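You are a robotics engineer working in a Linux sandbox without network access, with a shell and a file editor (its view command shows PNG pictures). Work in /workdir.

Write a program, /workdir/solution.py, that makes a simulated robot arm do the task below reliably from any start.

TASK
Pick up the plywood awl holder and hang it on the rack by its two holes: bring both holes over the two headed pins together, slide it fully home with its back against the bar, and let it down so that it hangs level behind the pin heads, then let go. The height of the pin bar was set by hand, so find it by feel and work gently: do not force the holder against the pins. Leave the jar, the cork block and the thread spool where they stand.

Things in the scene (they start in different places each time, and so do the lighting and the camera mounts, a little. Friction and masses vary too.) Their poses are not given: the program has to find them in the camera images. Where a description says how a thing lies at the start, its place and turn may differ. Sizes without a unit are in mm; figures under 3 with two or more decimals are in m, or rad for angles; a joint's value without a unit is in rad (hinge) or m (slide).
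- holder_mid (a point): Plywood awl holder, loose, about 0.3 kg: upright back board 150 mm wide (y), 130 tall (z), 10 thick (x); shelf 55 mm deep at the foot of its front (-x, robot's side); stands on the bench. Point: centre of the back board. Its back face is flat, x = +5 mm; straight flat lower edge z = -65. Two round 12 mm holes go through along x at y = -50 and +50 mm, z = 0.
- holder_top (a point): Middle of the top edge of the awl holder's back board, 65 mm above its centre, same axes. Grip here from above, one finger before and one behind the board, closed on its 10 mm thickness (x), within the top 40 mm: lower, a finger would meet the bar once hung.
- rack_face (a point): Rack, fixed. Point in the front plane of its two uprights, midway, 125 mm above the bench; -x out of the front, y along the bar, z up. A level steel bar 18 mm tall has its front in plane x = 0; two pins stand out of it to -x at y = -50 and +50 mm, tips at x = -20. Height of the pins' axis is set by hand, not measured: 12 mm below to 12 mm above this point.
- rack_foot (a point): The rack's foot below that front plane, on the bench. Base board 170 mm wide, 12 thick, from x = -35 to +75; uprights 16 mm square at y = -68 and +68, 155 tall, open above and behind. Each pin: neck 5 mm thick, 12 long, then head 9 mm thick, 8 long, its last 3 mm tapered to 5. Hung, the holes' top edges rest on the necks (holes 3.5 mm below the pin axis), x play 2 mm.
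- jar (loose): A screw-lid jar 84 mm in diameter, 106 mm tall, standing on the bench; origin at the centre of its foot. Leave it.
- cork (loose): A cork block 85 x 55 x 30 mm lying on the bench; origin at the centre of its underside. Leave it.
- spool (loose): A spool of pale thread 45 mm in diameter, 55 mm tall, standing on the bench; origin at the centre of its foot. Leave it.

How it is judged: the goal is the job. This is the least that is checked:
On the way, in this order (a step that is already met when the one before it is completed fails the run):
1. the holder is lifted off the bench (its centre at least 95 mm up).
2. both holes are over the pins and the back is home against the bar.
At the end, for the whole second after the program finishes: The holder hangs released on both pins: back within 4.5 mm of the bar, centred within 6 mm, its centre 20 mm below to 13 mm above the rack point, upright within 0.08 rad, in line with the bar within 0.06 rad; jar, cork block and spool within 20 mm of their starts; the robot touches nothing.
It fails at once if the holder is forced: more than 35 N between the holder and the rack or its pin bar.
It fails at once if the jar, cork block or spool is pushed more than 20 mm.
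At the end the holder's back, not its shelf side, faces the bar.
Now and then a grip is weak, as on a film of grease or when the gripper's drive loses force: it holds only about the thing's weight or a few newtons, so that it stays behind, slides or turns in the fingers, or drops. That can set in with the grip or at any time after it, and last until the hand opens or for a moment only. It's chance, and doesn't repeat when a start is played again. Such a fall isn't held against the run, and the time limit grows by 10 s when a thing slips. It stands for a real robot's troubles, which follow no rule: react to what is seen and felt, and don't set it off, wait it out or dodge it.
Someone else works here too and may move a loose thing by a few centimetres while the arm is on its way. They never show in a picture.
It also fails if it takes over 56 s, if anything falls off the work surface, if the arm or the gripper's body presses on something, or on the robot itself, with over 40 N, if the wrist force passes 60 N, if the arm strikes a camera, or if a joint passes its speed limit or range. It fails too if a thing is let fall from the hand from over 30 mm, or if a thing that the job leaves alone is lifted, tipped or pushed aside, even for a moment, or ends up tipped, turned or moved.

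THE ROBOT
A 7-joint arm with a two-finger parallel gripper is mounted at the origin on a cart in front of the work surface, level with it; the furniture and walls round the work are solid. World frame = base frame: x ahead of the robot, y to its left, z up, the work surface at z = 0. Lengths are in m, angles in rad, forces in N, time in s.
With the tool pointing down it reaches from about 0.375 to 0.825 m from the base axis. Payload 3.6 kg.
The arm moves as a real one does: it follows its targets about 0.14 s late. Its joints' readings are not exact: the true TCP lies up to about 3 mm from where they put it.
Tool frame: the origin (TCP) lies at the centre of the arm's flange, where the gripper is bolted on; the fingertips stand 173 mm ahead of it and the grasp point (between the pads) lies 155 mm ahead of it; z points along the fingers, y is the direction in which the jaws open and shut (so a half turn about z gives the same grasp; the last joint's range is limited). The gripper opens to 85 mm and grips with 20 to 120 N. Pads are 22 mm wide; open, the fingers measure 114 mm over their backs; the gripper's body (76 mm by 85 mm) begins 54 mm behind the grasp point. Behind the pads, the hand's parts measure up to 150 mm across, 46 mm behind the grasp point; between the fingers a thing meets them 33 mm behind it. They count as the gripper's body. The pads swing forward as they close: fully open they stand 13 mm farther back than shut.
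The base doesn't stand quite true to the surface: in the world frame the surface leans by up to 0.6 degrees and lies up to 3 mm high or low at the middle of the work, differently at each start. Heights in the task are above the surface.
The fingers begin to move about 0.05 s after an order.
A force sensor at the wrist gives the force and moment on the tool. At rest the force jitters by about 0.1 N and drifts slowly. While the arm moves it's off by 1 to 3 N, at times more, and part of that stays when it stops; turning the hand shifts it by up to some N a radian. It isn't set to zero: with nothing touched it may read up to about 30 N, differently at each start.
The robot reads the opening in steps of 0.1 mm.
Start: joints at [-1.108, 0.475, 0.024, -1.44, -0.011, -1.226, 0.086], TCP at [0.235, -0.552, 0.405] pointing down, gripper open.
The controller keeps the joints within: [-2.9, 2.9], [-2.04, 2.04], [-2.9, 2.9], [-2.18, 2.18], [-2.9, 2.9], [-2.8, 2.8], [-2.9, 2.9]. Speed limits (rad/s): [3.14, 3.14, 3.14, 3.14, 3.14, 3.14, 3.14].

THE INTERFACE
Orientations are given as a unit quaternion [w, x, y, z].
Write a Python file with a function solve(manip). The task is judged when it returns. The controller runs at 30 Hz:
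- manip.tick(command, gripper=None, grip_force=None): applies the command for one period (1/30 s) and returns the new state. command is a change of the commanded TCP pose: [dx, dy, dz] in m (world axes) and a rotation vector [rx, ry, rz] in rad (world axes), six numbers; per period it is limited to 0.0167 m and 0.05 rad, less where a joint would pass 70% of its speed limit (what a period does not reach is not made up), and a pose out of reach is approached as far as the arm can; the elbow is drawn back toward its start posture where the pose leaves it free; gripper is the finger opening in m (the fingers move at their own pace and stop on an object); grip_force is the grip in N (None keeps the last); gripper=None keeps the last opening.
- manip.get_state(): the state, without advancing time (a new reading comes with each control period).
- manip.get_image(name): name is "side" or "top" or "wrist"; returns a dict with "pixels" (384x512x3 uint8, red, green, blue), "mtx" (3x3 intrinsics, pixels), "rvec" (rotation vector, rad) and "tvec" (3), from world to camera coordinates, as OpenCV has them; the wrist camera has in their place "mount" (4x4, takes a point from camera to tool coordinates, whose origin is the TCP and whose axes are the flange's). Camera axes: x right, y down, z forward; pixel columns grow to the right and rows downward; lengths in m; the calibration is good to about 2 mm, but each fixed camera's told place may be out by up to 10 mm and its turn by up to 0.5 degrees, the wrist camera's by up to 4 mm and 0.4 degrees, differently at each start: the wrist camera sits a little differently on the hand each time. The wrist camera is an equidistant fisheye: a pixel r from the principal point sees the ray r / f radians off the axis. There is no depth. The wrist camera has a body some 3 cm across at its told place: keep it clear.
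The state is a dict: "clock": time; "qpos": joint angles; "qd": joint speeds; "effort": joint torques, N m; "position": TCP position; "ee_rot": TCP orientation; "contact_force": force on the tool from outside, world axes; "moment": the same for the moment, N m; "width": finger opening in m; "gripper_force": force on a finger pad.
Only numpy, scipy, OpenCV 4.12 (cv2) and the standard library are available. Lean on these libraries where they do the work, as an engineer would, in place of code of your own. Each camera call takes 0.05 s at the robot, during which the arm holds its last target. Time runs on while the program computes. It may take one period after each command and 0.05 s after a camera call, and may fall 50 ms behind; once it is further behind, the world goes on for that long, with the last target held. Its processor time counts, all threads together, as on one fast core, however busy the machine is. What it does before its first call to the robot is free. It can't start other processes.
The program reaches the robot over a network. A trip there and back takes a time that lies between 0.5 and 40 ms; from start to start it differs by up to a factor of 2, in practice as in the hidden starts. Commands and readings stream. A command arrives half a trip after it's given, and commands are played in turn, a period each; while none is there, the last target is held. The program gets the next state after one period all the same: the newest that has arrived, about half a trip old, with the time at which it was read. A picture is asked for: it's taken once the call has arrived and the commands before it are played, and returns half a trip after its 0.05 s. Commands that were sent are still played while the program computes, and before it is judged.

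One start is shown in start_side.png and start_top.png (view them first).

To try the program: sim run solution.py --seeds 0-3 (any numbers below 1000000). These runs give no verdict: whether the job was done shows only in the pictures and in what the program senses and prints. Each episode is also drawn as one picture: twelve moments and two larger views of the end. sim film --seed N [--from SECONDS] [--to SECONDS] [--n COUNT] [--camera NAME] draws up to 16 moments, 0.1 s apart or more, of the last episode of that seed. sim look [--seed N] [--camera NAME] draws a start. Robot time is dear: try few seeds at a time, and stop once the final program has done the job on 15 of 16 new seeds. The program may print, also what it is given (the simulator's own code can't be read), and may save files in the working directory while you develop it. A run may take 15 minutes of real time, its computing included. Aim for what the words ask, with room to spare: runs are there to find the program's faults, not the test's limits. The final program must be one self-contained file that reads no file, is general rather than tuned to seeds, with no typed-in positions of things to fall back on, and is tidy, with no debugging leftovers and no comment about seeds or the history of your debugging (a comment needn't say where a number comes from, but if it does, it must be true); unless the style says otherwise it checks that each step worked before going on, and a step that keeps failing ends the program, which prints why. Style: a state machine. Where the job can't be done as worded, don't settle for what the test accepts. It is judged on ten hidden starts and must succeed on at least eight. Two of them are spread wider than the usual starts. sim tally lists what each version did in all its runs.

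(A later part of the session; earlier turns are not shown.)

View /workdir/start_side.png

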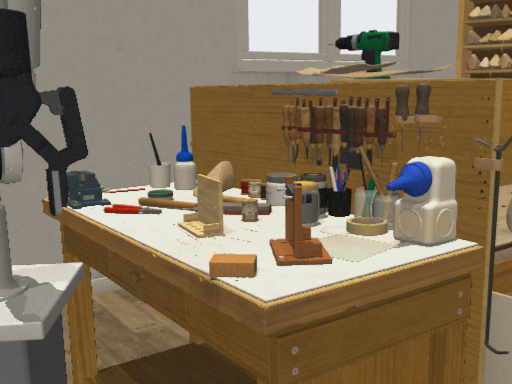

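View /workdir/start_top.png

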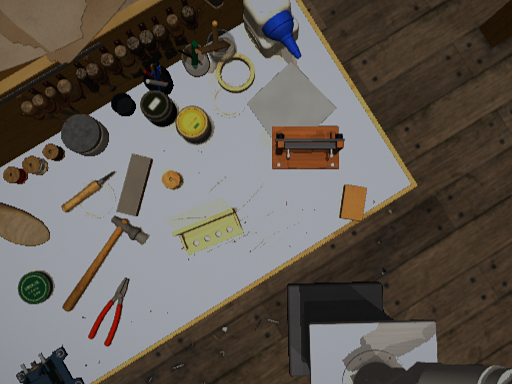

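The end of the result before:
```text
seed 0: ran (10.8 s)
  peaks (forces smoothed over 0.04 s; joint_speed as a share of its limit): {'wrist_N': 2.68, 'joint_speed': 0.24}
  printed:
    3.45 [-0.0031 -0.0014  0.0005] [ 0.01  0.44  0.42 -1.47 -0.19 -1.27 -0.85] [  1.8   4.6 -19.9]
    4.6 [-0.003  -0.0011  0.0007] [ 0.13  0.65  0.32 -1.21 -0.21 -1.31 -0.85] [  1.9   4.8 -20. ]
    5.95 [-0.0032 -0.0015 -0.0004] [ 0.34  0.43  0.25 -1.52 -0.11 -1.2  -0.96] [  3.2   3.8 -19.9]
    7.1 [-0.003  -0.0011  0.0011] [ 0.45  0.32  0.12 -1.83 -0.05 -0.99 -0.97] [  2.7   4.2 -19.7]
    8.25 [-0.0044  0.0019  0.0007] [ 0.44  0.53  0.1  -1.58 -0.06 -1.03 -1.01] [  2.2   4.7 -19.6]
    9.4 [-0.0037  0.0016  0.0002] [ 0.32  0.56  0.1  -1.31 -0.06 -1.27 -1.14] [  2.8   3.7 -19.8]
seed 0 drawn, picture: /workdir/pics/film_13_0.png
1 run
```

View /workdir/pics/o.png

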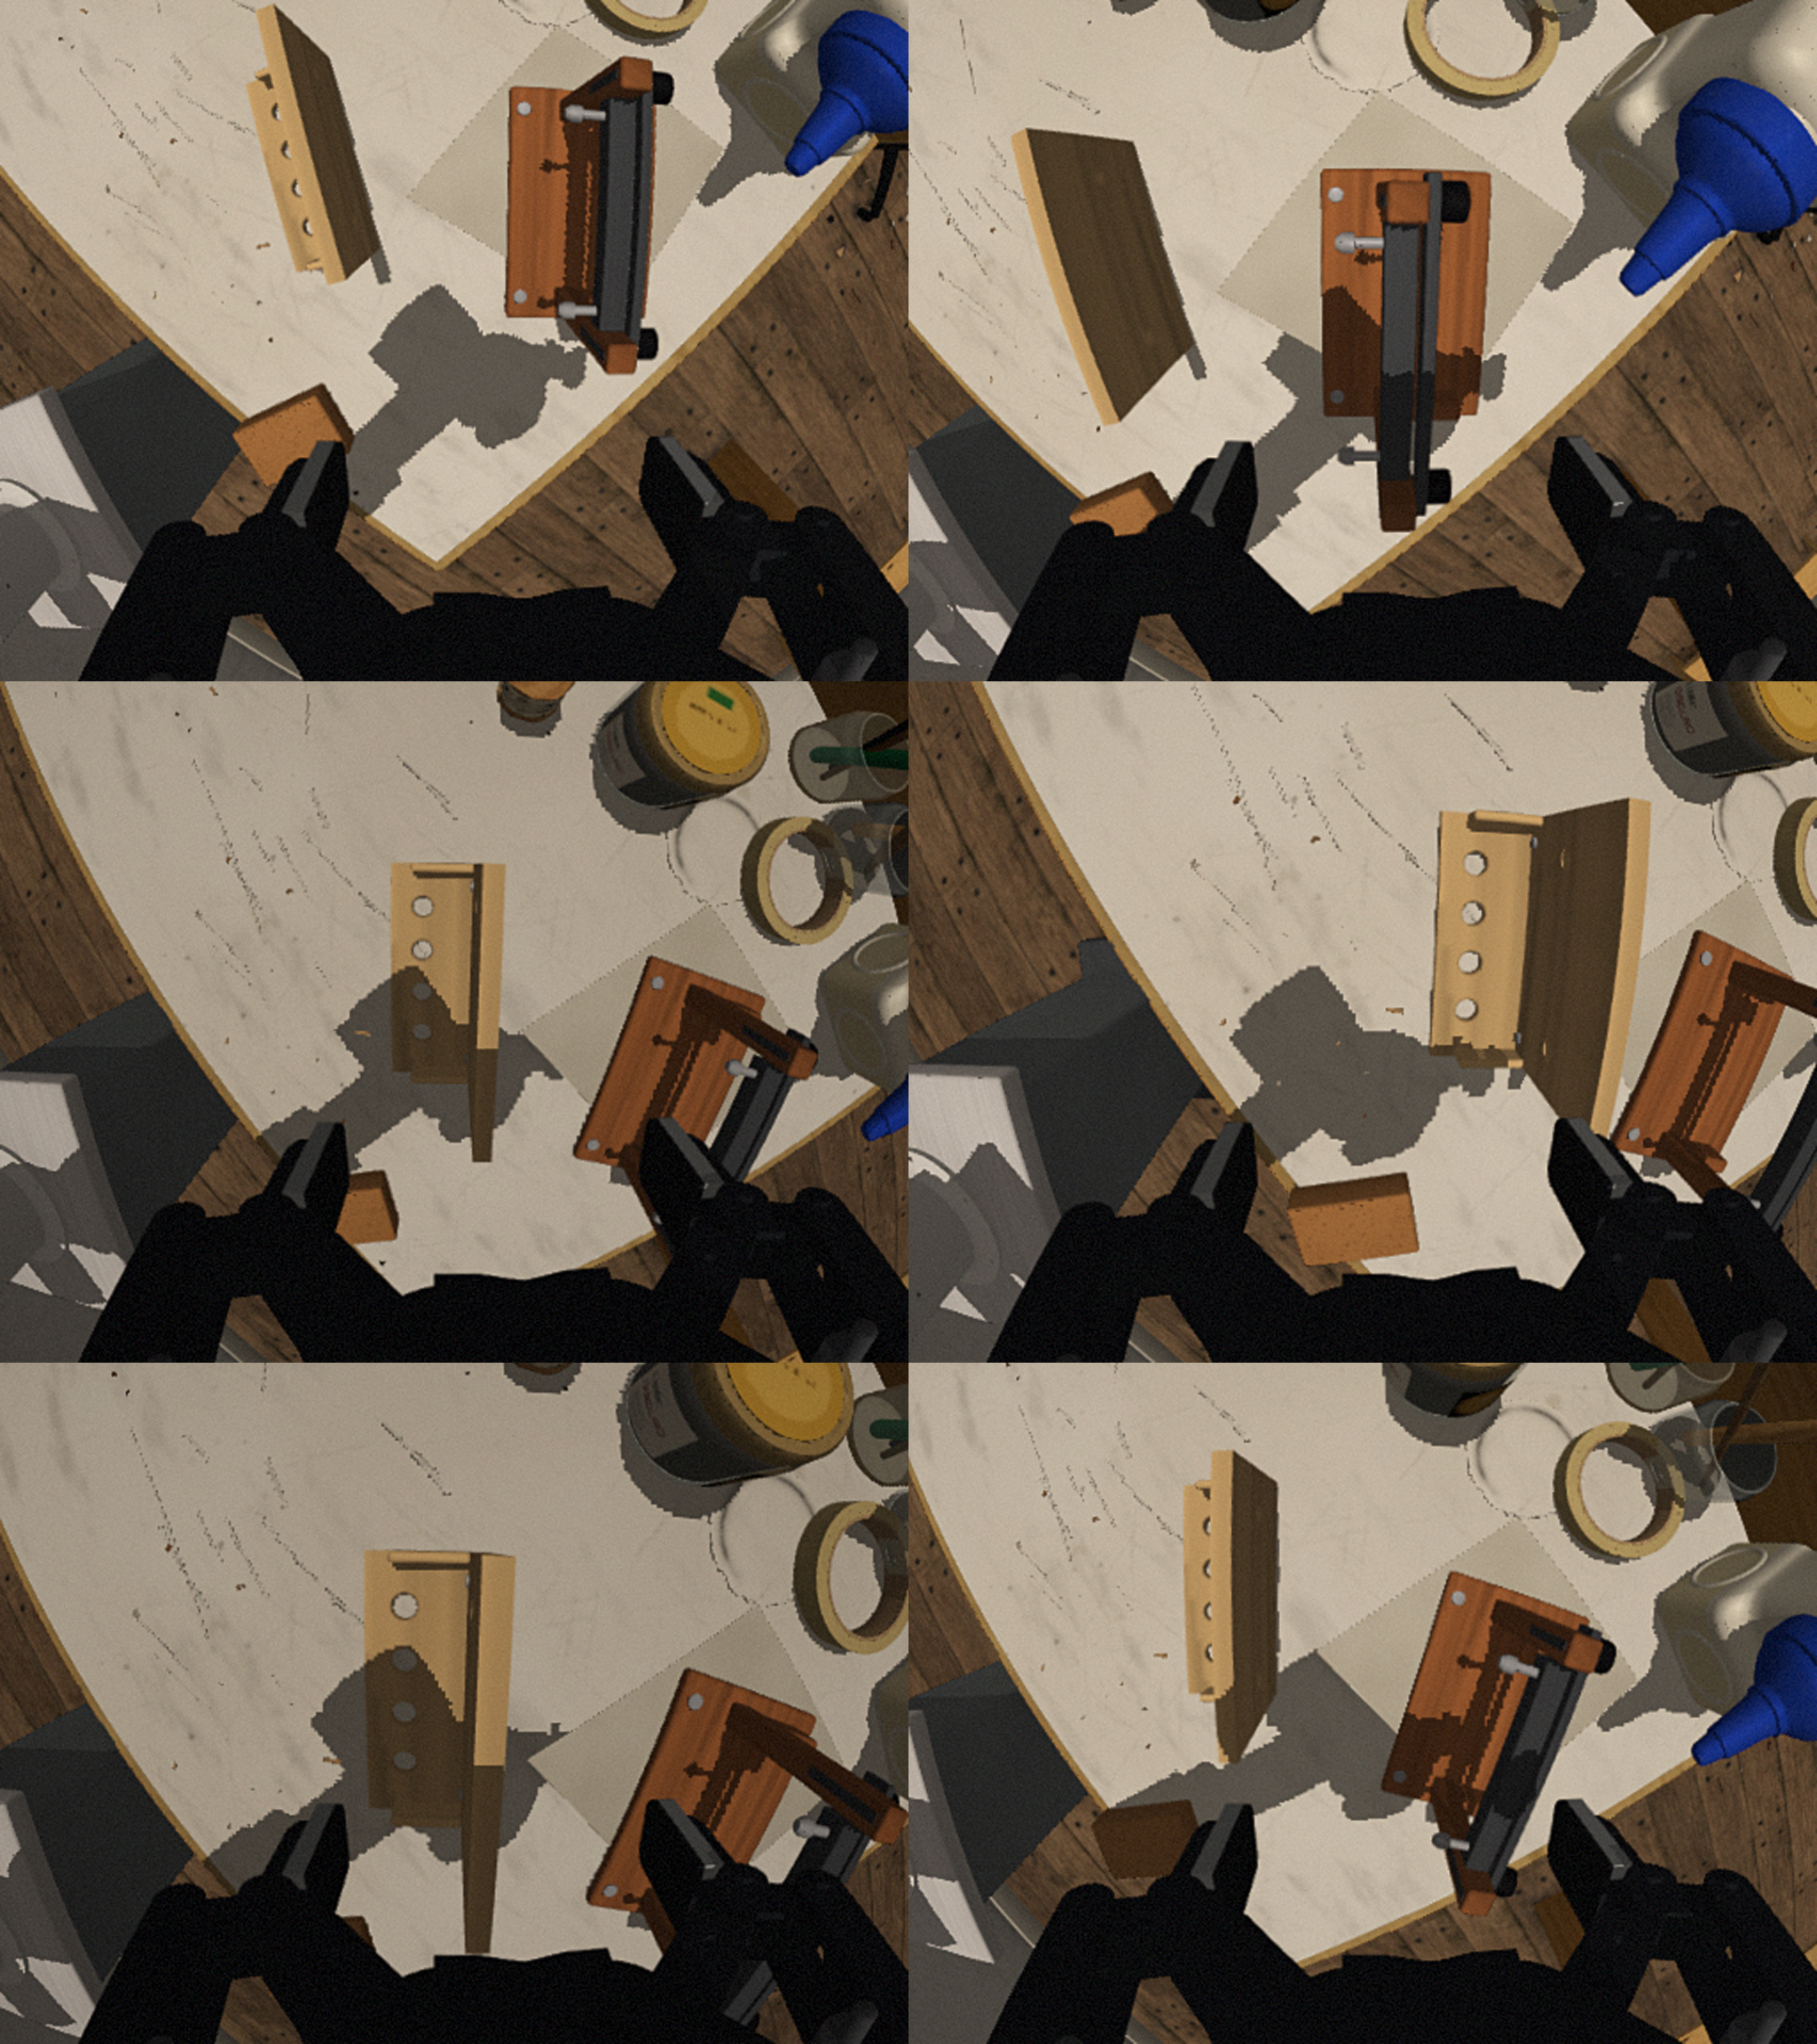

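```bash
cd /workdir; python3 -c "
import pickle,cv2,numpy as np
from scipy.spatial.transform import Rotation as Rot
np.set_printoptions(precision=1,suppress=True,linewidth=200)
v,l=pickle.load(open('data/p1.pkl','rb'))
for i,(p,q,s) in enumerate(l):
  if i%3==0 or i>250:
    e=s['ee_rot'];r=(Rot.from_quat([e[1],e[2],e[3],e[0]])*Rot.from_quat(q).inv()).as_rotvec()
    print('%.2f'%s['clock'],p*1e3,(s['position']-p)*1e3,r*1e3,s['contact_force'],s['moment']*100)
"; python3 -c "import matplotlib" 
```

View /workdir/pics/film_13_0.png

```text
0.02 [ 238.  -550.7  404.3] [-0.3 -0.5 -0. ] [-0.  -0.  -1.4] [  6.3  11.8 -19.7] [37.9 -0.8 10.8]
0.12 [ 242.1 -543.6  405.1] [-4.3 -7.5 -0.6] [ -0.2  -0.2 -22.6] [  6.3  11.7 -20. ] [37.8 -1.8 10.3]
0.22 [ 250.7 -528.9  406.5] [-13.4 -20.8  -0.1] [ -4.2  -0.7 -61.7] [  5.9  11.5 -19.6] [32.9 -2.3 11. ]
0.32 [ 263.1 -507.5  408.7] [-26.1 -33.7  -1.3] [  -3.8    4.8 -106.3] [  3.4  10.8 -18.7] [29.8 14.8  9.6]
0.42 [ 278.7 -480.7  411.4] [-28.2 -42.3  -2.8] [  -1.5    2.3 -130.2] [  3.8  11.2 -19.9] [32.4  4.5  9.6]
0.52 [ 296.9 -449.3  414.6] [-30.8 -50.1  -3.5] [  -2.8    0.1 -151.9] [  5.5  11.8 -20.6] [33.7  0.1  9.9]
0.62 [ 317.2 -414.5  418.1] [-35.3 -57.3  -3.9] [  -3.4    0.1 -174. ] [  3.5  11.9 -20.4] [30.5  4.9  9.3]
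0.72 [ 338.8 -377.2  421.9] [-37.3 -62.   -4.3] [  -3.3   -1.  -187.7] [  3.3  10.7 -19.9] [30.9  3.2  8.8]
0.82 [ 361.3 -338.6  425.8] [-38.8 -65.2  -4.5] [  -3.5   -1.6 -196.9] [  2.   11.3 -19.2] [29.7  3.6  7.5]
0.92 [ 384.  -299.6  429.8] [-39.4 -66.6  -4.5] [  -3.6   -2.3 -200.6] [  3.1  10.8 -21.4] [26.9  3.7  6.7]
1.02 [ 406.2 -261.3  433.7] [-38.5 -66.1  -4.4] [  -4.7   -4.6 -198.2] [  4.4  11.4 -20.2] [24.2  3.1  6.4]
1.12 [ 427.5 -224.8  437.4] [-36.1 -62.4  -4.2] [  -4.7   -5.6 -187.9] [  1.7  11.8 -19.8] [22.   3.8  4.8]
1.22 [ 447.1 -191.   440.8] [-33.5 -57.4  -3.7] [  -4.5   -6.4 -173.8] [  3.4  11.2 -20.9] [19.8  2.8  3.7]
1.32 [ 464.5 -161.   443.8] [-31.4 -51.4  -4.1] [  -3.7   -4.4 -157.2] [  0.8  10.7 -20.3] [20.9 -1.1  2.8]
1.42 [ 479.1 -135.9  446.4] [-28.9 -43.6  -3.9] [  -3.5   -1.8 -135.3] [  1.2  10.5 -21.1] [19.4  0.5  2.1]
1.52 [ 490.3 -116.6  448.3] [-24.6 -34.1  -1.4] [  -5.    -5.2 -108. ] [  2.3  11.4 -20. ] [19.1 -1.6  1.6]
1.62 [ 497.5 -104.3  449.6] [-18.9 -23.2  -0. ] [ -5.1  -6.7 -75.7] [  1.2  10.8 -19.2] [18.2 -2.2  0.6]
1.72 [ 500. -100.  450.] [-12.  -10.6   1.3] [ -5.   -6.9 -38.3] [  2.1  11.2 -20. ] [18.6 -3.8  0. ]
1.82 [501.8 -95.9 449.5] [-7.9 -5.2  2.4] [ -4.7  -5.6 -28.8] [  1.6  10.2 -20.3] [19.6 -5.1 -0.1]
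1.92 [506.7 -84.6 448. ] [-10.1 -13.3   3.3] [ -5.   -3.6 -67.2] [  1.6   9.1 -19.6] [13.8 -2.8 -0.4]
2.02 [514.2 -67.4 445.7] [-15.2 -27.8   4.1] [  -5.7    0.9 -123.1] [  0.9   9.  -19.7] [12.5 -1.5 -0.4]
2.12 [523.6 -45.7 442.9] [-19.2 -38.4   4.8] [  -6.4    4.5 -168.9] [  0.1   8.3 -19. ] [10.2 -1.4 -1.1]
2.22 [534.4 -20.8 439.7] [-21.6 -45.    5.6] [  -6.7    4.1 -200.1] [ -0.4   7.2 -19.5] [ 7.7 -3.9 -1.3]
2.32 [546.1   5.9 436.2] [-23.1 -49.3   6.2] [  -6.9    3.5 -220. ] [  0.2   9.  -18.2] [ 7.4 -6.7 -2.4]
2.42 [557.9  33.1 432.6] [-23.5 -51.3   6.4] [  -7.     2.7 -228.3] [  1.    7.5 -19.9] [ 7.5 -8.7 -3.1]
2.52 [569.3  59.3 429.2] [-22.8 -51.    6.3] [  -6.5    0.6 -225.3] [ -0.    6.4 -20.2] [  6.5 -10.9  -3.4]
2.62 [579.7  83.3 426.1] [-21.3 -48.1   5.9] [  -6.    -0.8 -212.2] [  0.9   6.1 -20.1] [  6.8 -14.3  -4.2]
2.72 [588.6 103.7 423.4] [-19.1 -41.6   5.2] [  -5.6   -1.4 -186.2] [  1.8   7.5 -21.2] [  6.6 -16.9  -4.7]
2.82 [595.3 119.1 421.4] [-15.9 -30.9   4.2] [  -2.7   -4.6 -146.3] [  1.8   6.9 -20. ] [ 14.4 -19.2  -4.3]
2.92 [599.2 128.2 420.2] [-12.  -20.7   3. ] [  -1.8   -4.8 -100.4] [  2.8   5.9 -20.2] [ 11.9 -21.   -4. ]
3.02 [600. 130. 420.] [ -7.  -11.    1.3] [ -2.7  -4.7 -49.9] [  1.5   3.3 -19. ] [  5.3 -23.6  -3.8]
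3.12 [600. 130. 420.] [-4.5 -2.6  0.6] [ -1.8  -4.7 -15.4] [  2.3   5.6 -20.2] [ 13.1 -23.7  -5.1]
3.22 [600. 130. 420.] [-3.3 -1.9  0.6] [-4.2 -5.6 -6.9] [  2.    4.2 -19.6] [  5.2 -23.1  -4.9]
3.32 [600. 130. 420.] [-3.1 -1.6  0.6] [-3.6 -5.1 -5. ] [  1.9   4.2 -19.9] [  5.3 -22.4  -4.4]
3.42 [600. 130. 420.] [-3.1 -1.4  0.6] [-3.1 -4.6 -4.5] [  1.9   4.6 -19.9] [  5.8 -21.4  -4.3]
3.60 [602.7 131.4 418.6] [-5.9 -2.6  1.8] [-2.8 -3.7 -4.4] [  1.5   4.7 -20. ] [  6.3 -21.6  -4.4]
3.70 [615.1 137.5 412.5] [-17.5  -8.5   7.7] [-4.6 -0.2 -4.6] [ -0.7   3.4 -19. ] [-2.1 -4.1 -4.1]
3.80 [633.4 146.7 403.3] [-28.4 -13.7  13.4] [-1.5 -1.3 -4.7] [  1.2   4.1 -19.1] [  4.2 -15.7  -4.9]
3.90 [653.1 156.6 393.4] [-33.7 -16.3  16.1] [-0.3 -2.7 -4.4] [  1.7   3.9 -20.6] [  4.8 -19.1  -5.2]
4.00 [669.9 165.  385. ] [-32.4 -15.6  15.2] [-0.1 -2.1 -4.2] [  0.9   5.3 -20.1] [  5.9 -22.   -5. ]
4.10 [679.3 169.6 380.4] [-23.6 -11.2  10.4] [ 0.9 -3.1 -3.9] [  2.2   4.1 -20. ] [  5.6 -22.4  -4.6]
4.20 [680. 170. 380.] [-10.7  -4.5   3.3] [ 2.  -4.3 -3.7] [  3.1   4.6 -19.7] [  9.  -27.4  -4.8]
4.30 [680. 170. 380.] [-5.  -1.7  0.1] [ 0.4 -3.7 -4.7] [  2.3   4.8 -20.1] [  7.5 -25.1  -4.5]
4.40 [680. 170. 380.] [-3.3 -1.4  0.4] [-2.4 -5.5 -4.2] [  1.5   4.7 -19.9] [  5.3 -22.5  -4.6]
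4.50 [680. 170. 380.] [-3.  -1.2  0.7] [-2.3 -5.6 -4.3] [  1.9   4.7 -19.9] [  6.3 -21.9  -4.2]
4.60 [680. 170. 380.] [-3.  -1.1  0.7] [-2.2 -5.3 -4.4] [  1.9   4.8 -20. ] [  6.7 -21.7  -4.7]
4.78 [674.  173.4 380.9] [ 2.9 -4.5 -0.3] [ -2.1  -4.6 -15.8] [  1.8   4.6 -20.2] [  5.5 -22.4  -4.3]
4.88 [658.1 182.5 383.1] [ 17.7 -13.2  -3.3] [ -1.6  -3.3 -43.6] [  3.1   4.6 -19.6] [  8.  -30.6  -4.9]
4.98 [635.7 195.3 386.3] [ 31.5 -25.6  -6.8] [ -3.7  -0.9 -75.2] [  4.    1.9 -19.6] [-11.8 -31.4  -4.5]
5.08 [610. 210. 390.] [ 39.3 -28.2  -7.7] [ -2.2  -0.8 -88.4] [  2.5   4.3 -21.1] [  6.5 -27.5  -4.8]
5.18 [584.3 224.7 393.7] [ 42.1 -28.9  -7.5] [ -1.8  -1.4 -92.7] [  2.4   2.4 -20.7] [  5.1 -25.3  -3.6]
5.28 [561.9 237.5 396.9] [ 39.3 -26.4  -6.6] [ -1.4  -1.8 -86.7] [  3.1   3.4 -20.3] [  5.9 -25.6  -3.9]
5.38 [546.  246.6 399.1] [ 30.2 -19.3  -5.1] [ -1.8  -1.6 -67.2] [  2.2   4.4 -19.9] [  6.5 -25.6  -4.9]
5.48 [540. 250. 400.] [14.3 -6.4 -2.9] [  0.7   0.5 -31.4] [  0.8   5.5 -19.9] [ 23.6 -17.7  -4.1]
5.58 [540. 250. 400.] [ 2.3 -1.1 -0.9] [ -1.3   0.4 -10.1] [  0.4   3.7 -19.2] [  6.1 -13.5  -3.7]
5.68 [540. 250. 400.] [-1.6 -0.3 -0.3] [-1.5 -1.4 -4.5] [  2.8   4.  -19.4] [  8.5 -26.5  -3.7]
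5.78 [540. 250. 400.] [-2.5 -0.8 -0.2] [-1.6 -2.3 -4.3] [  2.9   3.6 -19.8] [  8.  -27.6  -4.3]
5.88 [540. 250. 400.] [-2.9 -1.2 -0.3] [-1.9 -2.3 -4.6] [  2.9   3.7 -19.7] [  8.9 -28.1  -4. ]
6.07 [539.2 249.7 399.6] [-3.1 -1.4 -0.1] [-2.6 -1.8 -4.4] [  2.8   4.1 -19.6] [  8.4 -28.4  -4.9]
6.17 [528.6 246.2 393.7] [7.3 2.1 5.7] [-2.1 -2.5 -4.4] [  2.4   3.9 -19.7] [  7.2 -27.3  -5. ]
6.27 [509.8 239.9 383.2] [23.1  6.9 14.5] [  3.1 -10.2  -6.3] [  2.6   3.7 -19.3] [  9.8 -31.1  -4.8]
6.37 [487.5 232.5 370.9] [32.9  7.8 19.3] [  2.7  -9.7 -10.4] [  2.9   3.7 -19.7] [  9.4 -31.   -3.8]
6.47 [467.  225.7 359.4] [35.1  6.  20.2] [  1.2 -10.  -14.7] [  2.2   3.1 -19.7] [  5.7 -28.1  -4.3]
6.57 [453.1 221.  351.7] [27.7  4.4 16.6] [  0.1  -7.7 -12.9] [  1.7   2.5 -20.4] [  6.5 -27.8  -4.6]
6.67 [450. 220. 350.] [11.9  2.3  8.7] [-0.4 -5.4 -6.9] [  3.1   3.1 -20.4] [  4.9 -23.2  -4.9]
6.77 [450. 220. 350.] [1.3 1.3 3.6] [ 0.1 -5.5 -2.5] [  2.1   3.3 -20.4] [  6.8 -24.   -4.2]
6.87 [450. 220. 350.] [-1.5 -0.4  1.7] [-0.2 -5.7 -4.4] [  2.5   4.  -19.8] [  8.7 -25.7  -4.8]
6.97 [450. 220. 350.] [-2.4 -0.8  1.1] [-0.2 -5.7 -4.7] [  2.4   3.8 -19.8] [  7.8 -26.7  -4.1]
7.07 [450. 220. 350.] [-2.8 -1.1  1.1] [-0.1 -5.9 -4.7] [  2.6   3.9 -19.8] [  9.  -27.4  -4.3]
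7.25 [453.3 221.  349. ] [-6.9 -2.5  2.2] [-0.4 -5.6 -4.5] [  2.6   4.  -20.1] [  8.6 -27.1  -4.2]
7.35 [467.9 225.7 344.3] [-20.9  -7.    6.2] [-0.9 -4.9 -4.1] [  2.1   3.7 -19.3] [  5.4 -20.2  -4.1]
7.45 [489.6 232.5 337.5] [-33.8 -10.3  10.4] [ 0.9 -5.8 -3.9] [  1.9   4.3 -19.5] [  4.6 -23.7  -3.8]
7.55 [513.1 239.9 330.1] [-40.7 -11.2  12.4] [ 2.2 -5.1 -3. ] [  2.8   4.2 -19.8] [  8.1 -23.7  -4.7]
7.65 [533.  246.2 323.8] [-39.1 -11.   11.8] [ 1.5 -5.  -3.9] [  1.8   3.4 -20. ] [  7.6 -27.2  -4. ]
7.75 [544.2 249.7 320.3] [-28.4  -8.5   8.3] [ 1.6 -6.2 -5.6] [  2.    4.1 -19.6] [  7.6 -28.7  -4.4]
7.85 [545. 250. 320.] [-12.3  -5.    3.1] [ 3.  -8.2 -8.3] [  4.    4.5 -19.9] [ 11.4 -33.6  -4.1]
7.95 [545. 250. 320.] [-4.1 -5.8  0.7] [  0.8  -7.  -13. ] [  3.6   3.3 -20. ] [  1.9 -33.9  -3.6]
8.05 [545. 250. 320.] [-2.7 -3.5  0.5] [ 1.1 -6.2 -8.7] [  3.4   4.1 -20.3] [  6.6 -32.1  -4.4]
8.15 [545. 250. 320.] [-3.3 -0.7  0.7] [-0.3 -6.5 -2.7] [  2.5   3.8 -19.8] [  7.7 -28.1  -4.4]
8.25 [545. 250. 320.] [-4.4  1.9  0.7] [ 0.2 -5.8  1.5] [  2.2   4.7 -19.6] [ 14.9 -23.2  -4.3]
8.43 [550.6 246.3 325.9] [-9.2  3.9 -5.4] [-0.7 -5.1 -1.6] [  2.4   3.5 -19.8] [  7.6 -26.4  -4.3]
8.53 [564.4 237.  340.7] [-21.5  12.1 -17.7] [-2.7 -0.4  0.3] [  2.1   5.2 -20.9] [ 14.3 -23.7  -4.5]
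8.63 [582.5 225.  360. ] [-30.2  18.3 -27.3] [-2.5 -0.8  0.5] [  2.4   3.  -21.4] [ 11.3 -24.1  -4.2]
8.73 [600.6 213.  379.3] [-32.8  19.6 -30.6] [-3.1 -1.8 -2. ] [  3.6   4.4 -19.4] [ 10.2 -26.8  -4.6]
8.80 [610.5 206.3 389.9] [-31.   18.  -28.9] [-2.8 -2.2 -4. ] [  3.4   4.1 -20.3] [  7.3 -28.8  -4.7]
8.83 [614.4 203.7 394.1] [-29.   16.6 -26.8] [-2.3 -2.4 -4.6] [  2.5   4.  -20.6] [  7.3 -28.   -4.1]
8.87 [617.4 201.7 397.3] [-26.2  14.7 -24. ] [-1.5 -2.8 -5.3] [  2.1   3.9 -20.7] [  7.4 -29.1  -4.1]
8.90 [619.3 200.4 399.3] [-22.6  12.2 -20.3] [-0.4 -3.7 -6.3] [  2.8   3.2 -19.9] [  8.1 -28.2  -3.9]
8.93 [620. 200. 400.] [-17.9   8.8 -15.8] [ 0.5 -5.6 -7.5] [  1.1   3.9 -19. ] [  7.5 -27.5  -5. ]
8.97 [620. 200. 400.] [-13.1   4.8 -11.2] [ 1.1 -7.  -9.5] [  2.8   2.9 -18.1] [  8.9 -32.1  -4.1]
9.00 [620. 200. 400.] [-9.1  0.7 -7.4] [  1.2  -7.2 -12.5] [  3.    3.3 -18.3] [  8.6 -29.8  -3.9]
9.03 [620. 200. 400.] [-5.9 -3.6 -4.6] [ -0.4  -7.9 -16.9] [  4.1   3.  -17.6] [  7.1 -36.5  -4.4]
9.07 [620. 200. 400.] [-4.  -6.8 -2.5] [ -4.   -7.  -19.3] [  3.4   0.5 -18.5] [-13.4 -34.7  -4.3]
9.10 [620. 200. 400.] [-3.3 -7.1 -1.3] [ -4.1  -4.8 -18.4] [  2.9   2.5 -19.3] [ -1.8 -30.3  -4.2]
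9.13 [620. 200. 400.] [-3.1 -6.1 -0.8] [ -3.4  -3.2 -15.3] [  3.1   2.9 -19.2] [  1.9 -28.7  -4.3]
9.17 [620. 200. 400.] [-3.2 -4.2 -0.5] [ -1.5  -2.3 -11. ] [  3.    3.5 -19.6] [  6.  -27.4  -4.2]
9.20 [620. 200. 400.] [-3.2 -2.4 -0.4] [-0.6 -3.7 -7.6] [  2.8   3.8 -20.2] [ 10.4 -27.6  -4.1]
9.23 [620. 200. 400.] [-3.3 -0.7 -0.2] [-0.1 -5.1 -4.6] [  2.6   4.2 -20.1] [ 10.  -27.3  -4. ]
9.27 [620. 200. 400.] [-3.6  0.9 -0. ] [ 0.2 -5.7 -1.6] [  3.4   4.  -19.6] [  8.7 -27.8  -4.3]
9.30 [620. 200. 400.] [-4.   2.4  0.1] [ 0.6 -5.5  1.1] [  2.    5.6 -20.1] [ 21.5 -22.5  -4.3]
9.33 [620. 200. 400.] [-4.   2.5  0.1] [ 0.6 -5.6  1.6] [  2.9   4.5 -19.9] [ 11.9 -27.2  -3.9]
9.37 [620. 200. 400.] [-3.8  2.   0.2] [ 0.2 -5.5  1. ] [  3.1   3.8 -20. ] [  7.8 -28.3  -4.3]
9.40 [620. 200. 400.] [-3.7  1.6  0.2] [ 0.  -5.3  0.4] [  2.8   3.7 -19.8] [  7.5 -28.2  -4.3]
Traceback (most recent call last):
  File "<string>", line 1, in <module>
    import matplotlib
ModuleNotFoundError: No module named 'matplotlib'
```

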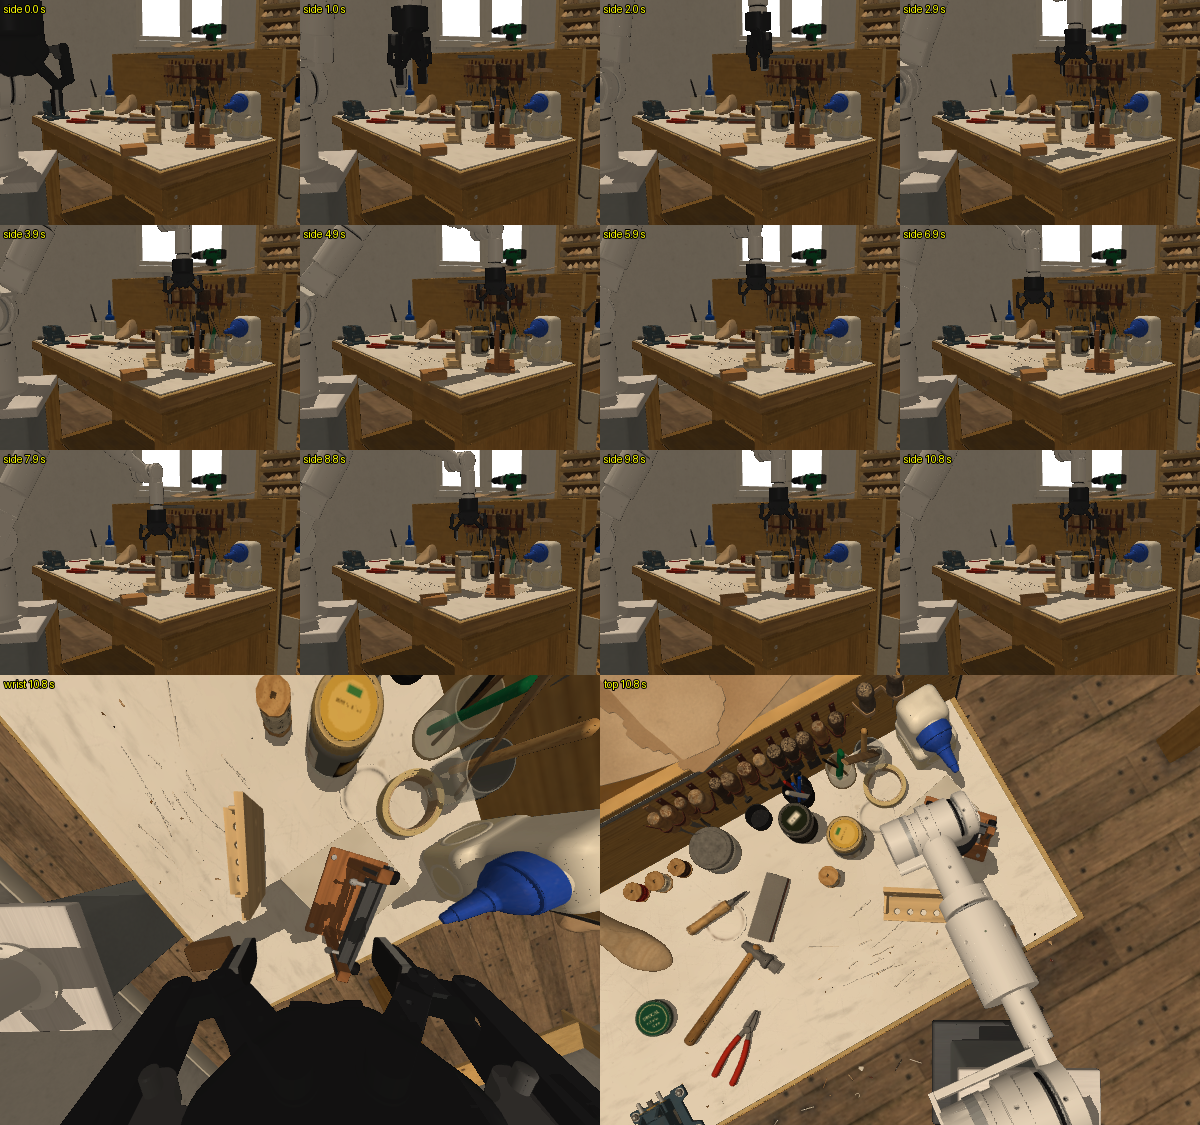

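```bash
cd /workdir; python3 -c "
import pickle,cv2,numpy as np
np.set_printoptions(precision=3,suppress=True,linewidth=200)
v,l=pickle.load(open('data/p1.pkl','rb'))
for i,(p,q,s) in enumerate(l):
  if i>205 or i%8==0:
    print('%.2f'%s['clock'],((s['position']-p)*1e3).round(1),s['qpos'],s['qd'].round(2),s['effort'].round(1))
"
```

```text
0.02 [-0.3 -0.5 -0. ] [-1.106  0.476  0.026 -1.44  -0.008 -1.225  0.085] [ 0. -0.  0.  0.  0. -0. -0.] [ -0.1 -48.1  -2.4  19.   -1.2   0.1  -0. ]
0.28 [-22.7 -30.   -1. ] [-1.101  0.461  0.024 -1.457 -0.012 -1.219  0.074] [ 0.15 -0.16 -0.1  -0.25 -0.05  0.05 -0.13] [  5.5 -52.5   2.4   9.   -1.3   0.6  -0.2]
0.55 [-32.4 -52.7  -3.7] [-1.027  0.388  0.058 -1.555 -0.022 -1.196  0.018] [ 0.36 -0.36  0.16 -0.45 -0.05  0.09 -0.27] [  2.9 -45.    1.3   9.   -1.7   0.7  -0.2]
0.82 [-38.8 -65.2  -4.5] [-0.899  0.288  0.116 -1.673 -0.035 -1.178 -0.055] [ 0.56 -0.36  0.27 -0.39 -0.04  0.03 -0.26] [  2.8 -38.2   1.9   9.2  -1.6   0.7  -0.1]
1.08 [-37.1 -64.   -4.3] [-0.735  0.211  0.2   -1.747 -0.046 -1.18  -0.117] [ 0.67 -0.2   0.34 -0.15 -0.04 -0.06 -0.2 ] [  2.5 -33.1   2.1   9.3  -1.6  -0.7  -0.1]
1.35 [-30.8 -48.9  -4.7] [-0.572  0.187  0.285 -1.758 -0.058 -1.202 -0.162] [ 0.55  0.01  0.28  0.05 -0.05 -0.13 -0.15] [  1.6 -30.3   1.5  19.9  -1.9  -0.7  -0.1]
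1.62 [-18.9 -23.2  -0. ] [-0.447  0.198  0.34  -1.721 -0.074 -1.228 -0.199] [ 0.37  0.08  0.11  0.16 -0.05 -0.07 -0.12] [  1.1 -14.4   1.2  18.8  -1.9  -0.7  -0.1]
1.88 [-8.9 -9.6  3. ] [-0.38   0.217  0.341 -1.691 -0.081 -1.242 -0.221] [ 0.15  0.06 -0.1   0.06 -0.01 -0.02 -0.1 ] [  2.4 -15.7  -2.   18.9  -1.7  -0.7  -0.1]
2.15 [-20.1 -40.9   5.1] [-0.331  0.238  0.337 -1.677 -0.089 -1.246 -0.291] [ 0.29  0.11  0.11  0.07 -0.07  0.02 -0.43] [  3.6 -16.    3.4  19.1  -1.6   0.8  -0.2]
2.42 [-23.5 -51.3   6.4] [-0.241  0.281  0.384 -1.643 -0.116 -1.243 -0.441] [ 0.36  0.22  0.22  0.19 -0.14 -0.   -0.66] [  2.7 -17.6   2.9  19.1  -1.7   0.5  -0.2]
2.68 [-19.9 -44.2   5.5] [-0.144  0.349  0.44  -1.579 -0.16  -1.249 -0.624] [ 0.37  0.28  0.19  0.28 -0.17 -0.06 -0.67] [  2.4 -21.5   3.1  19.   -1.7  -0.7  -0.1]
2.95 [-10.4 -17.7   2.4] [-0.061  0.414  0.473 -1.507 -0.198 -1.263 -0.776] [ 0.23  0.18 -0.02  0.22 -0.09 -0.06 -0.43] [  0.8 -25.4   2.1  18.8  -1.9  -0.8  -0.2]
3.22 [-3.3 -1.9  0.6] [-0.018  0.437  0.454 -1.476 -0.202 -1.271 -0.835] [ 0.1   0.02 -0.15  0.05  0.06 -0.   -0.09] [  2.7 -25.6  -0.8  18.9   0.   -0.7  -0.1]
3.57 [-3.9 -1.7  0.8] [ 0.017  0.441  0.404 -1.464 -0.181 -1.271 -0.856] [ 0.07  0.01 -0.1   0.02  0.04 -0.   -0.04] [  2.1 -25.5  -1.1  19.   -0.    0.1  -0.2]
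3.83 [-30.8 -14.8  14.7] [ 0.043  0.473  0.382 -1.426 -0.18  -1.275 -0.856] [ 0.16  0.34 -0.07  0.37 -0.08  0.    0.05] [  2.5 -22.5  -1.1  19.4  -1.7  -0.5   0.1]
4.10 [-23.6 -11.2  10.4] [ 0.09   0.592  0.368 -1.29  -0.211 -1.293 -0.839] [ 0.16  0.43 -0.05  0.52 -0.1  -0.03  0.05] [  2.3 -34.3  -1.4  19.   -1.8  -0.8   0.1]
4.37 [-3.6 -1.4  0.2] [ 0.119  0.648  0.347 -1.219 -0.218 -1.307 -0.838] [ 0.06  0.03 -0.1   0.07  0.02 -0.02 -0.04] [  2.3 -35.   -1.5  19.    0.1  -0.7  -0.1]
4.72 [-2.3 -1.5  0.5] [ 0.138  0.651  0.315 -1.208 -0.2   -1.308 -0.852] [ 0.04  0.01 -0.06  0.01  0.04 -0.   -0.03] [  2.1 -34.1  -1.6  19.2  -0.1  -0.7  -0.2]
4.98 [ 31.5 -25.6  -6.8] [ 0.149  0.635  0.298 -1.239 -0.186 -1.295 -0.867] [ 0.16 -0.25 -0.08 -0.39  0.09  0.15 -0.11] [ 11.8 -62.4   1.9   8.7   0.6   0.7  -0.1]
5.25 [ 40.9 -27.6  -7. ] [ 0.218  0.537  0.288 -1.383 -0.156 -1.243 -0.907] [ 0.31 -0.41 -0.02 -0.58  0.11  0.19 -0.15] [  2.5 -51.6  -1.8   9.2   0.    0.7  -0.2]
5.52 [ 9.5 -3.7 -2. ] [ 0.303  0.449  0.287 -1.501 -0.131 -1.209 -0.939] [ 0.21 -0.2  -0.07 -0.25  0.05  0.08 -0.08] [ -0.5 -43.4  -3.8   9.5  -0.2   0.7  -0.1]
5.78 [-2.5 -0.8 -0.2] [ 0.332  0.431  0.262 -1.523 -0.119 -1.202 -0.952] [ 0.06 -0.   -0.1   0.    0.04  0.01 -0.04] [  2.3 -46.1  -2.1   9.5  -0.    0.7  -0.1]
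6.13 [2.6 0.5 3.1] [ 0.351  0.431  0.234 -1.523 -0.107 -1.2   -0.962] [ 0.03 -0.   -0.05 -0.    0.02  0.02 -0.02] [  2.5 -43.   -2.3  18.6  -0.1   0.7  -0.1]
6.40 [34.7  7.4 20.1] [ 0.368  0.398  0.203 -1.609 -0.089 -1.135 -0.965] [ 0.12 -0.25 -0.21 -0.67  0.1   0.43 -0.  ] [  4.1 -45.7  -2.3   7.9   0.1   0.6  -0.1]
6.67 [11.9  2.3  8.7] [ 0.415  0.332  0.159 -1.788 -0.064 -1.022 -0.963] [ 0.23 -0.17 -0.13 -0.47  0.07  0.31  0.01] [  2.4 -37.8  -2.2   9.9  -0.    0.9   0.1]
6.93 [-2.2 -0.7  1.2] [ 0.443  0.319  0.134 -1.83  -0.054 -0.991 -0.965] [ 0.06 -0.   -0.07 -0.01  0.03  0.02 -0.02] [  2.5 -36.8  -2.8   8.2   0.    0.8  -0.1]
7.22 [-4.4 -1.7  1.4] [ 0.458  0.319  0.115 -1.831 -0.047 -0.99  -0.972] [ 0.04  0.   -0.04  0.    0.02  0.   -0.02] [  2.3 -24.7  -2.8  11.8   0.1   0.7  -0.1]
7.25 [-6.9 -2.5  2.2] [ 0.459  0.319  0.114 -1.831 -0.047 -0.99  -0.973] [ 0.03 -0.   -0.03  0.    0.01  0.   -0.01] [  2.4 -23.2  -2.9  12.3   0.1   0.7  -0.1]
7.28 [-10.8  -3.7   3.4] [ 0.459  0.319  0.113 -1.831 -0.046 -0.99  -0.973] [ 0.02  0.   -0.03 -0.    0.01 -0.   -0.01] [  2.4 -17.8  -3.   14.3   0.1   0.7  -0.1]
7.32 [-15.7  -5.3   4.8] [ 0.46   0.319  0.112 -1.83  -0.046 -0.99  -0.974] [ 0.02  0.03 -0.04  0.02  0.01 -0.   -0.02] [  1.9 -14.6  -2.9  17.7   0.1   0.6  -0.1]
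7.35 [-20.9  -7.    6.2] [ 0.461  0.321  0.111 -1.829 -0.046 -0.99  -0.974] [ 0.01  0.1  -0.03  0.09  0.   -0.   -0.03] [  1.6 -14.4  -2.9  18.9  -0.    0.5  -0.1]
7.38 [-25.7  -8.4   7.7] [ 0.461  0.325  0.11  -1.824 -0.046 -0.99  -0.975] [ 0.    0.16 -0.03  0.18 -0.   -0.   -0.04] [  1.6 -14.1  -2.9  18.7  -0.1   0.3  -0.2]
7.42 [-30.   -9.6   9.2] [ 0.461  0.332  0.109 -1.817 -0.046 -0.99  -0.977] [-0.    0.23 -0.03  0.26 -0.    0.   -0.04] [ -1.4 -14.2  -2.5  18.5  -0.5  -0.1  -0.2]
7.45 [-33.8 -10.3  10.4] [ 0.461  0.341  0.108 -1.807 -0.046 -0.991 -0.978] [-0.01  0.3  -0.01  0.33  0.   -0.02 -0.05] [ -3.5 -15.   -2.7  18.3  -1.1  -0.6  -0.2]
7.48 [-36.9 -10.6  11.4] [ 0.46   0.352  0.107 -1.795 -0.046 -0.991 -0.98 ] [-0.03  0.35 -0.01  0.38 -0.   -0.03 -0.05] [ -4.  -16.3  -3.3  18.   -1.7  -0.6  -0.1]
7.52 [-39.3 -10.9  12. ] [ 0.459  0.364  0.107 -1.781 -0.047 -0.993 -0.982] [-0.05  0.4  -0.    0.44 -0.04 -0.05 -0.06] [ -3.9 -17.4  -3.3  18.1  -1.7  -0.6  -0.1]
7.55 [-40.7 -11.2  12.4] [ 0.457  0.378  0.107 -1.766 -0.048 -0.994 -0.983] [-0.06  0.44  0.    0.48 -0.05 -0.05 -0.06] [ -3.6 -18.8  -2.8  17.9  -1.7  -0.6  -0.1]
7.58 [-41.2 -11.3  12.5] [ 0.455  0.393  0.107 -1.749 -0.05  -0.996 -0.985] [-0.07  0.46 -0.    0.52 -0.06 -0.07 -0.06] [ -3.5 -20.2  -1.8  17.8  -1.7  -0.6  -0.1]
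7.62 [-40.6 -11.2  12.3] [ 0.453  0.409  0.107 -1.731 -0.052 -0.999 -0.987] [-0.08  0.48  0.    0.55 -0.06 -0.08 -0.06] [ -3.2 -21.7  -0.6  17.6  -1.7  -0.6  -0.1]
7.65 [-39.1 -11.   11.8] [ 0.45   0.425  0.107 -1.713 -0.054 -1.002 -0.989] [-0.08  0.48 -0.    0.56 -0.06 -0.09 -0.06] [ -2.9 -23.3   0.7  17.4  -1.6  -0.7  -0.2]
7.68 [-36.5 -10.6  11. ] [ 0.447  0.441  0.107 -1.694 -0.056 -1.005 -0.991] [-0.08  0.47  0.01  0.56 -0.07 -0.09 -0.05] [ -2.5 -24.9   1.4  17.3  -1.6  -0.7  -0.1]
7.72 [-33.   -9.7   9.8] [ 0.444  0.456  0.108 -1.676 -0.058 -1.008 -0.992] [-0.08  0.45  0.02  0.54 -0.06 -0.08 -0.05] [ -2.4 -26.5   1.2  17.1  -1.6  -0.7  -0.1]
7.75 [-28.4  -8.5   8.3] [ 0.442  0.471  0.109 -1.658 -0.06  -1.009 -0.994] [-0.08  0.42  0.02  0.51 -0.05 -0.03 -0.04] [ -2.4 -28.    1.1  17.1  -1.6  -0.7  -0.1]
7.78 [-22.6  -6.9   6.5] [ 0.439  0.484  0.109 -1.642 -0.062 -1.01  -0.995] [-0.08  0.38  0.02  0.48 -0.05 -0.09 -0.04] [ -2.4 -29.8   0.9  16.6  -1.5  -1.2  -0.1]
7.82 [-17.   -5.7   4.6] [ 0.436  0.496  0.11  -1.628 -0.063 -1.012 -0.996] [-0.07  0.32  0.01  0.39 -0.04 -0.08 -0.04] [ -2.4 -30.9   0.8  16.4  -1.6  -0.9  -0.1]
7.85 [-12.3  -5.    3.1] [ 0.434  0.506  0.11  -1.616 -0.064 -1.015 -0.998] [-0.07  0.26  0.    0.31 -0.02 -0.06 -0.03] [ -2.4 -32.3   0.8  16.4  -1.6  -1.   -0.1]
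7.88 [-8.7 -4.8  1.9] [ 0.431  0.513  0.11  -1.607 -0.065 -1.017 -0.999] [-0.07  0.18 -0.    0.23 -0.02 -0.07 -0.03] [ -2.3 -32.6   0.1  16.5  -1.6  -0.9  -0.1]
7.92 [-6.  -5.2  1.1] [ 0.429  0.518  0.11  -1.6   -0.066 -1.019 -1.   ] [-0.08  0.12 -0.    0.16 -0.01 -0.06 -0.03] [ -1.7 -31.6  -1.   16.9  -1.6  -0.9  -0.1]
7.95 [-4.1 -5.8  0.7] [ 0.429  0.521  0.108 -1.596 -0.066 -1.021 -1.   ] [ 0.02  0.08 -0.08  0.11 -0.02 -0.05 -0.02] [  1.6 -31.6  -2.4  16.9  -1.4  -0.8  -0.2]
7.98 [-3.2 -5.6  0.6] [ 0.429  0.523  0.107 -1.593 -0.066 -1.023 -1.001] [ 0.    0.05  0.01  0.08  0.   -0.04 -0.02] [  4.6 -28.9  -2.2  17.3  -1.3  -0.7  -0.1]
8.02 [-2.7 -4.7  0.5] [ 0.429  0.525  0.108 -1.591 -0.066 -1.024 -1.002] [ 0.01  0.03  0.05  0.05  0.   -0.03 -0.02] [  4.4 -28.8  -2.3  17.4  -1.1  -0.7  -0.1]
8.05 [-2.7 -3.5  0.5] [ 0.43   0.526  0.108 -1.589 -0.066 -1.024 -1.002] [ 0.07  0.02 -0.03  0.04  0.01 -0.02 -0.02] [  2.5 -29.1  -3.4  17.3  -0.7  -0.8  -0.1]
8.08 [-2.8 -2.5  0.5] [ 0.433  0.526  0.108 -1.588 -0.066 -1.025 -1.003] [ 0.07  0.01 -0.03  0.03 -0.   -0.02 -0.02] [  2.5 -28.2  -3.4  17.5  -0.4  -0.7  -0.1]
8.12 [-3.  -1.6  0.6] [ 0.435  0.527  0.106 -1.587 -0.066 -1.026 -1.004] [ 0.08  0.01 -0.04  0.02  0.   -0.01 -0.02] [  2.5 -28.   -3.4  17.5   0.   -0.7  -0.2]
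8.15 [-3.3 -0.7  0.7] [ 0.438  0.527  0.105 -1.586 -0.066 -1.026 -1.004] [ 0.08  0.01 -0.04  0.02  0.02 -0.01 -0.02] [  2.5 -28.   -3.3  17.5   0.1  -0.7  -0.2]
8.18 [-3.7  0.2  0.7] [ 0.44   0.527  0.104 -1.586 -0.065 -1.026 -1.005] [ 0.08  0.01 -0.04  0.01  0.03 -0.01 -0.02] [  2.4 -27.9  -3.4  17.5   0.1  -0.7  -0.1]
8.22 [-4.1  1.2  0.7] [ 0.443  0.528  0.102 -1.585 -0.064 -1.027 -1.006] [ 0.08  0.01 -0.04  0.01  0.02 -0.01 -0.02] [  2.4 -27.9  -3.4  17.6   0.1  -0.7  -0.1]
8.25 [-4.4  1.9  0.7] [ 0.445  0.528  0.102 -1.585 -0.063 -1.027 -1.006] [ 0.03  0.01 -0.03  0.01  0.03 -0.   -0.02] [ -0.2 -27.5  -5.4  17.5  -0.2  -0.7  -0.1]
8.37 [-4.5  1.1 -0.1] [ 0.446  0.529  0.097 -1.584 -0.061 -1.027 -1.008] [ 0.01  0.01 -0.03  0.01  0.02 -0.   -0.01] [  2.5 -28.   -3.3  17.6   0.1  -0.7  -0.2]
8.40 [-6.3  2.1 -2.2] [ 0.446  0.529  0.096 -1.584 -0.06  -1.027 -1.008] [ 0.    0.   -0.02  0.01  0.01 -0.   -0.01] [  2.4 -28.   -3.4  17.6   0.1  -0.7  -0.1]
8.43 [-9.2  3.9 -5.4] [ 0.446  0.529  0.095 -1.583 -0.06  -1.028 -1.009] [-0.    0.01 -0.02  0.02  0.01 -0.02 -0.02] [  0.8 -28.1  -3.5  18.    0.   -0.7  -0.2]
8.47 [-12.9   6.3  -9.3] [ 0.446  0.529  0.095 -1.582 -0.06  -1.029 -1.01 ] [-0.    0.01 -0.02  0.05  0.01 -0.07 -0.04] [ -3.1 -28.6  -3.5  18.6   0.   -0.7  -0.1]
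8.50 [-17.1   9.3 -13.6] [ 0.445  0.53   0.095 -1.58  -0.059 -1.033 -1.012] [-0.03  0.01 -0.    0.11  0.02 -0.17 -0.08] [ -5.1 -28.8  -4.5  19.2  -0.1  -0.7  -0.1]
8.53 [-21.5  12.1 -17.7] [ 0.444  0.53   0.095 -1.575 -0.058 -1.041 -1.015] [-0.08  0.01 -0.    0.18  0.01 -0.27 -0.12] [ -6.2 -28.9  -5.1  19.6  -0.2  -0.7  -0.2]
8.57 [-25.1  14.7 -21.5] [ 0.44   0.53   0.094 -1.568 -0.058 -1.048 -1.02 ] [-0.13  0.01 -0.    0.26  0.01 -0.23 -0.16] [ -6.2 -28.9  -5.1  20.   -0.2  -0.7  -0.1]
8.60 [-27.9  16.8 -24.7] [ 0.435  0.53   0.094 -1.557 -0.058 -1.057 -1.025] [-0.18  0.01 -0.    0.34  0.01 -0.32 -0.19] [ -5.7 -28.9  -4.8  19.6  -0.2  -0.7  -0.1]
8.63 [-30.2  18.3 -27.3] [ 0.428  0.531  0.094 -1.545 -0.057 -1.069 -1.032] [-0.22  0.02 -0.    0.42  0.   -0.39 -0.23] [ -5.2 -28.6  -3.9  19.5  -0.1  -0.7  -0.1]
8.67 [-31.8  19.3 -29.1] [ 0.421  0.532  0.094 -1.53  -0.057 -1.083 -1.04 ] [-0.25  0.03 -0.    0.48  0.   -0.45 -0.25] [ -5.  -28.5  -2.6  19.4  -0.1  -0.7  -0.1]
8.70 [-32.7  19.8 -30.2] [ 0.412  0.533  0.094 -1.513 -0.057 -1.099 -1.049] [-0.27  0.04 -0.    0.54 -0.   -0.49 -0.27] [ -4.6 -28.5  -0.9  19.3  -0.2  -0.7  -0.1]
8.73 [-32.8  19.6 -30.6] [ 0.403  0.534  0.094 -1.494 -0.057 -1.116 -1.059] [-0.3   0.05  0.    0.59 -0.   -0.53 -0.29] [ -4.1 -28.4   0.7  19.1  -0.3  -0.7  -0.2]
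8.77 [-32.2  19.  -30.1] [ 0.392  0.536  0.095 -1.474 -0.057 -1.134 -1.068] [-0.31  0.06  0.02  0.62 -0.   -0.55 -0.29] [ -2.9 -28.4   1.1  18.9  -0.5  -0.7  -0.1]
8.80 [-31.   18.  -28.9] [ 0.382  0.538  0.096 -1.453 -0.057 -1.153 -1.078] [-0.31  0.07  0.03  0.64 -0.   -0.56 -0.29] [ -2.5 -28.5   1.2  18.6  -0.8  -0.7  -0.1]
8.83 [-29.   16.6 -26.8] [ 0.372  0.54   0.097 -1.431 -0.057 -1.171 -1.087] [-0.3   0.08  0.04  0.64  0.   -0.54 -0.28] [ -2.4 -28.6   1.2  18.4  -1.1  -0.7  -0.1]
8.87 [-26.2  14.7 -24. ] [ 0.362  0.543  0.098 -1.41  -0.057 -1.189 -1.097] [-0.29  0.08  0.04  0.63  0.   -0.52 -0.27] [ -2.4 -28.8   1.1  18.2  -1.4  -0.7  -0.1]
8.90 [-22.6  12.2 -20.3] [ 0.353  0.546  0.1   -1.39  -0.057 -1.205 -1.105] [-0.28  0.09  0.04  0.59 -0.01 -0.46 -0.24] [ -2.3 -29.1   1.   17.9  -1.7  -0.7  -0.1]
8.93 [-17.9   8.8 -15.8] [ 0.343  0.549  0.101 -1.371 -0.058 -1.219 -1.113] [-0.27  0.08  0.04  0.54 -0.02 -0.37 -0.22] [ -2.3 -29.3   1.1  17.7  -1.6  -0.7  -0.1]
8.97 [-13.1   4.8 -11.2] [ 0.335  0.552  0.102 -1.354 -0.059 -1.232 -1.119] [-0.26  0.07  0.03  0.46 -0.02 -0.38 -0.18] [ -2.2 -29.8   0.9  16.9  -1.6  -0.8  -0.1]
9.00 [-9.1  0.7 -7.4] [ 0.326  0.554  0.103 -1.34  -0.059 -1.244 -1.125] [-0.25  0.06  0.02  0.37 -0.01 -0.3  -0.14] [ -2.2 -29.7   1.   16.9  -1.6  -0.8  -0.1]
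9.03 [-5.9 -3.6 -4.6] [ 0.32   0.556  0.1   -1.329 -0.06  -1.252 -1.129] [-0.08  0.05 -0.19  0.26 -0.03 -0.22 -0.1 ] [  1.7 -31.8   2.3  16.5  -1.5  -1.   -0.1]
9.07 [-4.  -6.8 -2.5] [ 0.317  0.557  0.099 -1.322 -0.061 -1.26  -1.131] [-0.09  0.03 -0.01  0.19  0.05 -0.22 -0.07] [  4.7 -29.6   3.7  16.9  -0.8  -0.6  -0.1]
9.10 [-3.3 -7.1 -1.3] [ 0.315  0.558  0.099 -1.318 -0.061 -1.266 -1.133] [-0.01  0.02  0.04  0.11  0.01 -0.14 -0.06] [  0.3 -30.2   3.   18.   -1.   -0.7  -0.1]
9.13 [-3.1 -6.1 -0.8] [ 0.315  0.559  0.101 -1.315 -0.061 -1.27  -1.135] [-0.    0.02  0.1   0.07  0.   -0.09 -0.04] [ -0.7 -30.1   2.   18.6  -0.9  -0.6  -0.1]
9.17 [-3.2 -4.2 -0.5] [ 0.315  0.559  0.105 -1.313 -0.061 -1.271 -1.136] [ 0.04  0.02  0.06  0.06  0.07 -0.01 -0.05] [  1.7 -30.3   1.   18.9  -0.8  -0.7  -0.1]
9.20 [-3.2 -2.4 -0.4] [ 0.318  0.559  0.106 -1.312 -0.061 -1.27  -1.137] [ 0.07  0.01  0.    0.03  0.01  0.03 -0.02] [  2.5 -31.2   0.7  19.2  -0.7  -0.7  -0.1]
9.23 [-3.3 -0.7 -0.2] [ 0.32   0.56   0.106 -1.311 -0.061 -1.27  -1.138] [ 0.08  0.01 -0.    0.02 -0.    0.01 -0.02] [  2.4 -30.6  -0.   19.   -0.6  -0.7  -0.1]
9.27 [-3.6  0.9 -0. ] [ 0.323  0.56   0.106 -1.31  -0.061 -1.269 -1.138] [ 0.08  0.   -0.    0.02 -0.   -0.01 -0.01] [  2.5 -30.4  -1.1  19.1  -0.4  -0.7  -0.1]
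9.30 [-4.   2.4  0.1] [ 0.325  0.56   0.106 -1.31  -0.061 -1.27  -1.138] [ 0.04  0.    0.    0.01  0.02 -0.01 -0.01] [ -1.9 -30.1  -2.3  19.2  -0.4  -0.7  -0.1]
9.33 [-4.   2.5  0.1] [ 0.325  0.56   0.106 -1.309 -0.06  -1.27  -1.139] [-0.01  0.   -0.01  0.01 -0.01 -0.01 -0.01] [  0.6 -30.2  -3.8  19.2  -0.2  -0.7  -0.1]
9.37 [-3.8  2.   0.2] [ 0.325  0.56   0.105 -1.309 -0.061 -1.27  -1.139] [-0.01  0.   -0.02  0.01 -0.   -0.01 -0.01] [  1.8 -30.5  -3.4  19.2   0.   -0.7  -0.1]
9.40 [-3.7  1.6  0.2] [ 0.324  0.56   0.104 -1.309 -0.06  -1.271 -1.139] [-0.    0.   -0.02  0.01  0.01 -0.01 -0.01] [  1.8 -30.6  -3.3  19.2  -0.   -0.7  -0.1]
```

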